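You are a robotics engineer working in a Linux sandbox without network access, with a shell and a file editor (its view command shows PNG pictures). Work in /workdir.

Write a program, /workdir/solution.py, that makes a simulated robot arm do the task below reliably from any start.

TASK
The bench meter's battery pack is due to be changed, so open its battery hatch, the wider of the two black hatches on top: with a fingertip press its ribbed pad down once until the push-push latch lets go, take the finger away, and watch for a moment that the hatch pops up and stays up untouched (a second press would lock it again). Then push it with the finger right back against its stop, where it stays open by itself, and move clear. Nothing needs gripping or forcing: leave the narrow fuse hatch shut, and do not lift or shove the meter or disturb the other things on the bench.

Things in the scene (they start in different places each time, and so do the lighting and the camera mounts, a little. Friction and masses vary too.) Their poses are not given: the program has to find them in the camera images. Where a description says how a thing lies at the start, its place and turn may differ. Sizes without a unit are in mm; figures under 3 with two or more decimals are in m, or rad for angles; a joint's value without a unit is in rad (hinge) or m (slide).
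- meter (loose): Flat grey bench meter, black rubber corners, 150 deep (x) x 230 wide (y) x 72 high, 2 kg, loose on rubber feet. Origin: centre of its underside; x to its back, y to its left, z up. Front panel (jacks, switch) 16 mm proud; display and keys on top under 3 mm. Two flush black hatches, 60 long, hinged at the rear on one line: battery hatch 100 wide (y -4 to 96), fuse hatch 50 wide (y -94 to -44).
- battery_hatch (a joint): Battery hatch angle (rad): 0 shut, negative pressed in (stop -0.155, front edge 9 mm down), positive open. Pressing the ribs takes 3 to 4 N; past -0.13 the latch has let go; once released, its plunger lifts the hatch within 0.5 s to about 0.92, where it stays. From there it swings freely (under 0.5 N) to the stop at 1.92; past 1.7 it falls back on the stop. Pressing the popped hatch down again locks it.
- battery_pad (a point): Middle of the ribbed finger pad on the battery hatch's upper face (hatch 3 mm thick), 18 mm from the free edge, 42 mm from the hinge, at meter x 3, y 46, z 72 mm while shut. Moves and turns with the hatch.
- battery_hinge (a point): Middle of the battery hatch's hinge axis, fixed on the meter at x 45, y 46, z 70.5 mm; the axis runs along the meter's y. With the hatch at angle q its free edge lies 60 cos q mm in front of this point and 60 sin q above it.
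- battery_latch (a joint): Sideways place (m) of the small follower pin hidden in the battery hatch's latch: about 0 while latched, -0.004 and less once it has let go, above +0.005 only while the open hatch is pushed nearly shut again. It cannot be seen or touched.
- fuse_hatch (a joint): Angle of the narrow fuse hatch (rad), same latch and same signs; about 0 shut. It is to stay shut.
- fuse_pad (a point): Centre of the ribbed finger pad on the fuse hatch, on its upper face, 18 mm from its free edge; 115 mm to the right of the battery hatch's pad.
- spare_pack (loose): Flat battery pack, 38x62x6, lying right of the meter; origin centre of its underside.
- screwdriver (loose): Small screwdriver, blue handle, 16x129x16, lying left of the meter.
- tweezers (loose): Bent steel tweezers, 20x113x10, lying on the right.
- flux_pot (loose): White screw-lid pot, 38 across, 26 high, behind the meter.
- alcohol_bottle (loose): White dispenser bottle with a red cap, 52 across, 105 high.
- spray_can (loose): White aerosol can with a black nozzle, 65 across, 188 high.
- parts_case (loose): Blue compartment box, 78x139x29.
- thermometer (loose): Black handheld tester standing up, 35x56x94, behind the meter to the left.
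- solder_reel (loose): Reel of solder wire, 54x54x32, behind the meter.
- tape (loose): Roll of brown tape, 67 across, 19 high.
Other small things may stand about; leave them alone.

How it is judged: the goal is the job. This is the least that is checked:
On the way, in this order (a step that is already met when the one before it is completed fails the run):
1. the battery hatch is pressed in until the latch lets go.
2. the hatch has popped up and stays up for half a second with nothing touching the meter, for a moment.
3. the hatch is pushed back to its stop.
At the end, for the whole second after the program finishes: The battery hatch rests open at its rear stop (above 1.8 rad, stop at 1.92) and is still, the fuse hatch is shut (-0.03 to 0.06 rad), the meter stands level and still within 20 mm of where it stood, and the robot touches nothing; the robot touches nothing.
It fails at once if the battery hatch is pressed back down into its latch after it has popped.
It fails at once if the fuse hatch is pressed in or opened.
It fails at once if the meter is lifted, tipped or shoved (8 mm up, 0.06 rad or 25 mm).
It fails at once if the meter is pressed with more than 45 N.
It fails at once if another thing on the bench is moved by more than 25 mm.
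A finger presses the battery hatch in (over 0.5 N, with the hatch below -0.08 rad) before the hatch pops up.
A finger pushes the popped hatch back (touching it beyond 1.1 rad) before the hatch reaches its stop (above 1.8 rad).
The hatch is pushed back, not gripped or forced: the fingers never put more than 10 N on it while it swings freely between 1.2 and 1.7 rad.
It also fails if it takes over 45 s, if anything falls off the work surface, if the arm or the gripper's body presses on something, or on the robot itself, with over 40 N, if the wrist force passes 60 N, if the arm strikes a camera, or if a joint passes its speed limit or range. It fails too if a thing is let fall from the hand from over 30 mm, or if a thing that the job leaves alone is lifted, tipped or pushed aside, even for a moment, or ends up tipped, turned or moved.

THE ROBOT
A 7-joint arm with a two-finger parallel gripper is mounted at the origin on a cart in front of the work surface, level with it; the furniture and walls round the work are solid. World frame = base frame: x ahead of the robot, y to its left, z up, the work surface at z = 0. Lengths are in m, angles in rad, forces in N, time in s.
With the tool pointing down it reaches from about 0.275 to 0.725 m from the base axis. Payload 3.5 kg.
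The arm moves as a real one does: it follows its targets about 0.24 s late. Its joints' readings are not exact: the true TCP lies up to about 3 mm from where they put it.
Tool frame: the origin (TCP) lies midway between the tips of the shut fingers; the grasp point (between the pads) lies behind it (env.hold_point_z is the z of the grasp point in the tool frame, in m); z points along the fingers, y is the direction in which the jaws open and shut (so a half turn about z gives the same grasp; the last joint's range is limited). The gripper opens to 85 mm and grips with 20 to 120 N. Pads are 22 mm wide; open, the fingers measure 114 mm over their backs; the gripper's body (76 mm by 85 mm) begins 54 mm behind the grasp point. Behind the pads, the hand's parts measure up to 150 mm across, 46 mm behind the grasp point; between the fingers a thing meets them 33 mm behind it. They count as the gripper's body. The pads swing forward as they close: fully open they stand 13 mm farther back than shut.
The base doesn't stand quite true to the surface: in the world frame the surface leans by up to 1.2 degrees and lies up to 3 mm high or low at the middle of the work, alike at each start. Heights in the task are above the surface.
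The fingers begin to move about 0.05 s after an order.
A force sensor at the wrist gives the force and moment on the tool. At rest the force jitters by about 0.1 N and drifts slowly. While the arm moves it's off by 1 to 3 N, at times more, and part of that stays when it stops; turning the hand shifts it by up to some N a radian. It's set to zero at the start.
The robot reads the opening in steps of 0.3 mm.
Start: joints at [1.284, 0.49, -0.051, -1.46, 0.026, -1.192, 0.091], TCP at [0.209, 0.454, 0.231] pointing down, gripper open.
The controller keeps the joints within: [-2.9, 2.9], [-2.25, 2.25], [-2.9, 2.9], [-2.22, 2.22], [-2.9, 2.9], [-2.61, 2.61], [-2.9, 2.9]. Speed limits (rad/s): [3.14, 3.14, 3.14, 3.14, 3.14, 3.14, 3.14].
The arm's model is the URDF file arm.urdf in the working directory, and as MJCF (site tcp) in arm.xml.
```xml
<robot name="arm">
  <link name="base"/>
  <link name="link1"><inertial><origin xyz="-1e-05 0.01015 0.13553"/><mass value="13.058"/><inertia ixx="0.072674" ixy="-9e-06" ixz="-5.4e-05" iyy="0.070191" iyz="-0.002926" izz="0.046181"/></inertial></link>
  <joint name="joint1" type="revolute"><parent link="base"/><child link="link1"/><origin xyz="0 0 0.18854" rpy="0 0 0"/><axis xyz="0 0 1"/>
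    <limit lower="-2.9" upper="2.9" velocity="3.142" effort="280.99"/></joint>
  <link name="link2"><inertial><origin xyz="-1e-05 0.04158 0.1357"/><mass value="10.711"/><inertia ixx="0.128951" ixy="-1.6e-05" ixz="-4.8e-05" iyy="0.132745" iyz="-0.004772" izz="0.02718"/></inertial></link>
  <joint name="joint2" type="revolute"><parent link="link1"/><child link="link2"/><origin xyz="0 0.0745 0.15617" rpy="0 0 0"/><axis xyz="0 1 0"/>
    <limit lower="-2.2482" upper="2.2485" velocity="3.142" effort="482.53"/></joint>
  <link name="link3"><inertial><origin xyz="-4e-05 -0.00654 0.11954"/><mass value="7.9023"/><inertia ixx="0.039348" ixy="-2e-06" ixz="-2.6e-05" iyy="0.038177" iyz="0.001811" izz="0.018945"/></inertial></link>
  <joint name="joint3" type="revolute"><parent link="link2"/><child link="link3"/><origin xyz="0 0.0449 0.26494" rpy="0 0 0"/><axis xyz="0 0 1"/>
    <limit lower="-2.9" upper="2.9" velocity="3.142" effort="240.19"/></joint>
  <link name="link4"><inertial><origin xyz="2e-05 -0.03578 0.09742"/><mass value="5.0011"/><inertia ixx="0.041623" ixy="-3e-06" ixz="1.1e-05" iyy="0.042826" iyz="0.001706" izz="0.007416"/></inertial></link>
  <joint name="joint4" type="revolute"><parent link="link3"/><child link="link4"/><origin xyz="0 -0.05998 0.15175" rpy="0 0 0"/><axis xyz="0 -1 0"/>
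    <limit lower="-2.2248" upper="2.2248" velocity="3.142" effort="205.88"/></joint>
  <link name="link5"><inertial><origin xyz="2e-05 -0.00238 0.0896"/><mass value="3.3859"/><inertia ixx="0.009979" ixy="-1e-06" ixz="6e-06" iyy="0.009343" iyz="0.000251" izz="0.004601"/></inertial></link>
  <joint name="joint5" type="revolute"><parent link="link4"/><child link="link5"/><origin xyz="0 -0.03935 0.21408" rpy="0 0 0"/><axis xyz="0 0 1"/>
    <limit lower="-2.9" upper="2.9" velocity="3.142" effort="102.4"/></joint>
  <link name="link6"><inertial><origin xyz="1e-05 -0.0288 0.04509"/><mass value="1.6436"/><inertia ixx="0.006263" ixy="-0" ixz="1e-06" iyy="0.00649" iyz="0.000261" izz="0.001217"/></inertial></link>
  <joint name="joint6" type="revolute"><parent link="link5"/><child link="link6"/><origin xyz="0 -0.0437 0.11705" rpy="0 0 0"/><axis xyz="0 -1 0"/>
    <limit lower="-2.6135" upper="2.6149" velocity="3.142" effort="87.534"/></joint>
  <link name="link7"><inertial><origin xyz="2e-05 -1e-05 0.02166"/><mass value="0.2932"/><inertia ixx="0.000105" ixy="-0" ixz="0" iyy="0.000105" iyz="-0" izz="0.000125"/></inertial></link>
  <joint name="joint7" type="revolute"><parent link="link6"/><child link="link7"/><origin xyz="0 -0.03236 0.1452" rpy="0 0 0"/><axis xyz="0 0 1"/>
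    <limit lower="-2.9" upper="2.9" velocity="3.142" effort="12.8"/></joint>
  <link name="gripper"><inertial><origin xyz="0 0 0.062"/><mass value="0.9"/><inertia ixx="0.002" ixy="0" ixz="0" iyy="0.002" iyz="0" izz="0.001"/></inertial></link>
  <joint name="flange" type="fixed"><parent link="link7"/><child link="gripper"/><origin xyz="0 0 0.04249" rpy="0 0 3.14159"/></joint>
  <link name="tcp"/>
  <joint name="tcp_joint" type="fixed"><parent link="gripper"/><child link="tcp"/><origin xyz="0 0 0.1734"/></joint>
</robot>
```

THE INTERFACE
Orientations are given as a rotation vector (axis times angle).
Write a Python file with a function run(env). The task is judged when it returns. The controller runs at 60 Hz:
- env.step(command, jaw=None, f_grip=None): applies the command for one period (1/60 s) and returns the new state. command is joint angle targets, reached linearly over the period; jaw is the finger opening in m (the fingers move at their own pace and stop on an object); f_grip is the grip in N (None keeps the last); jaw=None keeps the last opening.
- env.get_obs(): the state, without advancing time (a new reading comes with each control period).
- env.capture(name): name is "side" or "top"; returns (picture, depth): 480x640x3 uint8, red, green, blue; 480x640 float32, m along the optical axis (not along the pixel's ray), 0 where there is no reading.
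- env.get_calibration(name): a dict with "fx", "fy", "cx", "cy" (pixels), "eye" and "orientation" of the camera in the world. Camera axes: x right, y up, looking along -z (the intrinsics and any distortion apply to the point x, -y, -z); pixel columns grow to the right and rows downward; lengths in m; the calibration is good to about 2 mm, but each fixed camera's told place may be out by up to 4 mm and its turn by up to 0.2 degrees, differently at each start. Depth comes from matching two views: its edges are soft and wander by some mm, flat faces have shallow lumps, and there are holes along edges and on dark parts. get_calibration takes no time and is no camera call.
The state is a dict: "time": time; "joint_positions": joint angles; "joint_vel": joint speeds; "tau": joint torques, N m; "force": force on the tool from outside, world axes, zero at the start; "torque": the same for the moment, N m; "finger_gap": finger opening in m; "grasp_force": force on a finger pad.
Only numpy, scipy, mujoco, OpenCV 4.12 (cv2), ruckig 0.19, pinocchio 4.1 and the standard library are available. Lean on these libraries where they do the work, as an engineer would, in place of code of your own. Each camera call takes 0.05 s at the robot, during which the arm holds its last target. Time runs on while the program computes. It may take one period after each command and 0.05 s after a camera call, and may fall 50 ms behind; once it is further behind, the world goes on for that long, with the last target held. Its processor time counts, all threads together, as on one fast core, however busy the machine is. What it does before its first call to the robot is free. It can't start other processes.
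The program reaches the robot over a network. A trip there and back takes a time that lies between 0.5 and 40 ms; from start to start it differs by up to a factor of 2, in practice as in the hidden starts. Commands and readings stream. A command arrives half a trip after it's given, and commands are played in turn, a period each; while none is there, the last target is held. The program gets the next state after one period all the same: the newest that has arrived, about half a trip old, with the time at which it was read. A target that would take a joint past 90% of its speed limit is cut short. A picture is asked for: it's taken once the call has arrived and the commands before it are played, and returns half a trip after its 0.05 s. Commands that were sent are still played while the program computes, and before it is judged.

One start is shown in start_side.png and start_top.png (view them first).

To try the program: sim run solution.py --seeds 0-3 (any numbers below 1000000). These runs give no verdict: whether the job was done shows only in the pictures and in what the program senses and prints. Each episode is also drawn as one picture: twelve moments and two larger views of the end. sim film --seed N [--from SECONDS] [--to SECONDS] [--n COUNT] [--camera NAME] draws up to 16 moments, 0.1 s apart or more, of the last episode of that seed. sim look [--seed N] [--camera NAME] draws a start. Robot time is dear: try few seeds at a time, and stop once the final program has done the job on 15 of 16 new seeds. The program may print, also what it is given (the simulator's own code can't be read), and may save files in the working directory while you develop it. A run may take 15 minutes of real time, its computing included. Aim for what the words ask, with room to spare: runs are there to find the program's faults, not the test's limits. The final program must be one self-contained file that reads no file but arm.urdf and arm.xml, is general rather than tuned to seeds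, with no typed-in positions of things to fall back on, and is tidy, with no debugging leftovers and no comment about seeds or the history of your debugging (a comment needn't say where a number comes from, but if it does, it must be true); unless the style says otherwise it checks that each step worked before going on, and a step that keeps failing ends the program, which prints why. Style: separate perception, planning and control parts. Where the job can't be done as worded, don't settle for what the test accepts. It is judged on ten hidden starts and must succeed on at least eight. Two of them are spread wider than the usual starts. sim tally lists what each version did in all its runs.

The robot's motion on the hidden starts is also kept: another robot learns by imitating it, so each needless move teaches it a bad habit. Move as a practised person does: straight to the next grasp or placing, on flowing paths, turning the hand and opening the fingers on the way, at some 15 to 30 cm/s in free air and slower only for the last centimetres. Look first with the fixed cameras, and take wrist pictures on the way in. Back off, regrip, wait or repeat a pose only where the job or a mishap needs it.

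View /workdir/start_side.png

View /workdir/start_top.png

```bash
cd /workdir; ls -la; cat arm.xml; sim --help; sim run --help; sim look --help; nproc
```

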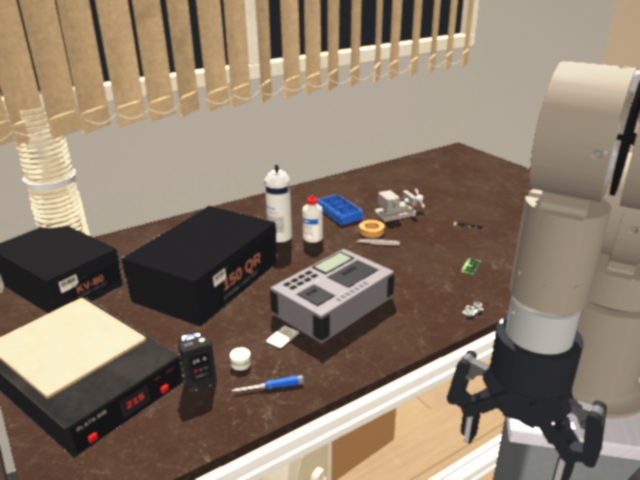

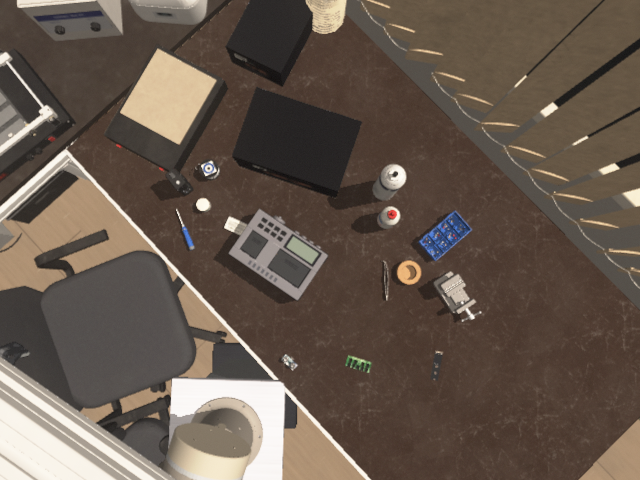

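```text
total 792
drwxr-xr-x  3 agent agent   4096 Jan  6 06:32 .
drwxr-xr-x 23 root  root    4096 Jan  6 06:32 ..
-rw-r--r--  1 agent agent   3506 Jan  1  1970 arm.urdf
-rw-r--r--  1 agent agent   2442 Jan  1  1970 arm.xml
drwxr-xr-x  2 agent agent   4096 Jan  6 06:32 pics
-rw-r--r--  1 agent agent 340999 Jan  1  1970 start_side.png
-rw-r--r--  1 agent agent 444594 Jan  1  1970 start_top.png
<mujoco model="arm">
  <compiler angle="radian" eulerseq="XYZ"/>
  <worldbody>
    <body name="link1" pos="0 0 0.18854" euler="0 0 0">
      <joint name="joint1" axis="0 0 1" range="-2.9 2.9" armature="5.53"/>
      <inertial pos="-1e-05 0.01015 0.13553" mass="13.058" fullinertia="0.072674 0.070191 0.046181 -9e-06 -5.4e-05 -0.002926"/>
      <body name="link2" pos="0 0.0745 0.15617" euler="0 0 0">
        <joint name="joint2" axis="0 1 0" range="-2.2482 2.2485" armature="14.5"/>
        <inertial pos="-1e-05 0.04158 0.1357" mass="10.711" fullinertia="0.128951 0.132745 0.02718 -1.6e-05 -4.8e-05 -0.004772"/>
        <body name="link3" pos="0 0.0449 0.26494" euler="0 0 0">
          <joint name="joint3" axis="0 0 1" range="-2.9 2.9" armature="4.78"/>
          <inertial pos="-4e-05 -0.00654 0.11954" mass="7.9023" fullinertia="0.039348 0.038177 0.018945 -2e-06 -2.6e-05 0.001811"/>
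          <body name="link4" pos="0 -0.05998 0.15175" euler="0 0 0">
            <joint name="joint4" axis="0 -1 0" range="-2.2248 2.2248" armature="4.61"/>
            <inertial pos="2e-05 -0.03578 0.09742" mass="5.0011" fullinertia="0.041623 0.042826 0.007416 -3e-06 1.1e-05 0.001706"/>
            <body name="link5" pos="0 -0.03935 0.21408" euler="0 0 0">
              <joint name="joint5" axis="0 0 1" range="-2.9 2.9" armature="0.992"/>
              <inertial pos="2e-05 -0.00238 0.0896" mass="3.3859" fullinertia="0.009979 0.009343 0.004601 -1e-06 6e-06 0.000251"/>
              <body name="link6" pos="0 -0.0437 0.11705" euler="0 0 0">
                <joint name="joint6" axis="0 -1 0" range="-2.6135 2.6149" armature="0.946"/>
                <inertial pos="1e-05 -0.0288 0.04509" mass="1.6436" fullinertia="0.006263 0.00649 0.001217 -0 1e-06 0.000261"/>
                <body name="link7" pos="0 -0.03236 0.1452" euler="0 0 0">
                  <joint name="joint7" axis="0 0 1" range="-2.9 2.9" armature="0.0614"/>
                  <inertial pos="2e-05 -1e-05 0.02166" mass="0.2932" fullinertia="0.000105 0.000105 0.000125 -0 0 -0"/>
                  <body name="gripper" pos="0 0 0.04249" euler="0 0 3.14159">
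                    <inertial pos="0 0 0.062" mass="0.9" diaginertia="0.002 0.002 0.001"/>
                    <site name="tcp" pos="0 0 0.1734"/>
                  </body>
                </body>
              </body>
            </body>
          </body>
        </body>
      </body>
    </body>
  </worldbody>
</mujoco>usage: sim [-h] {run,look,film,tally} ...

positional arguments:
  {run,look,film,tally}

options:
  -h, --help            show this help message and exit
usage: sim run [-h] [--seeds SEEDS] [--film] program

positional arguments:
  program

options:
  -h, --help     show this help message and exit
  --seeds SEEDS
  --film
usage: sim look [-h] [--seed SEED] [--camera CAMERA]

options:
  -h, --help       show this help message and exit
  --seed SEED
  --camera CAMERA
4
```

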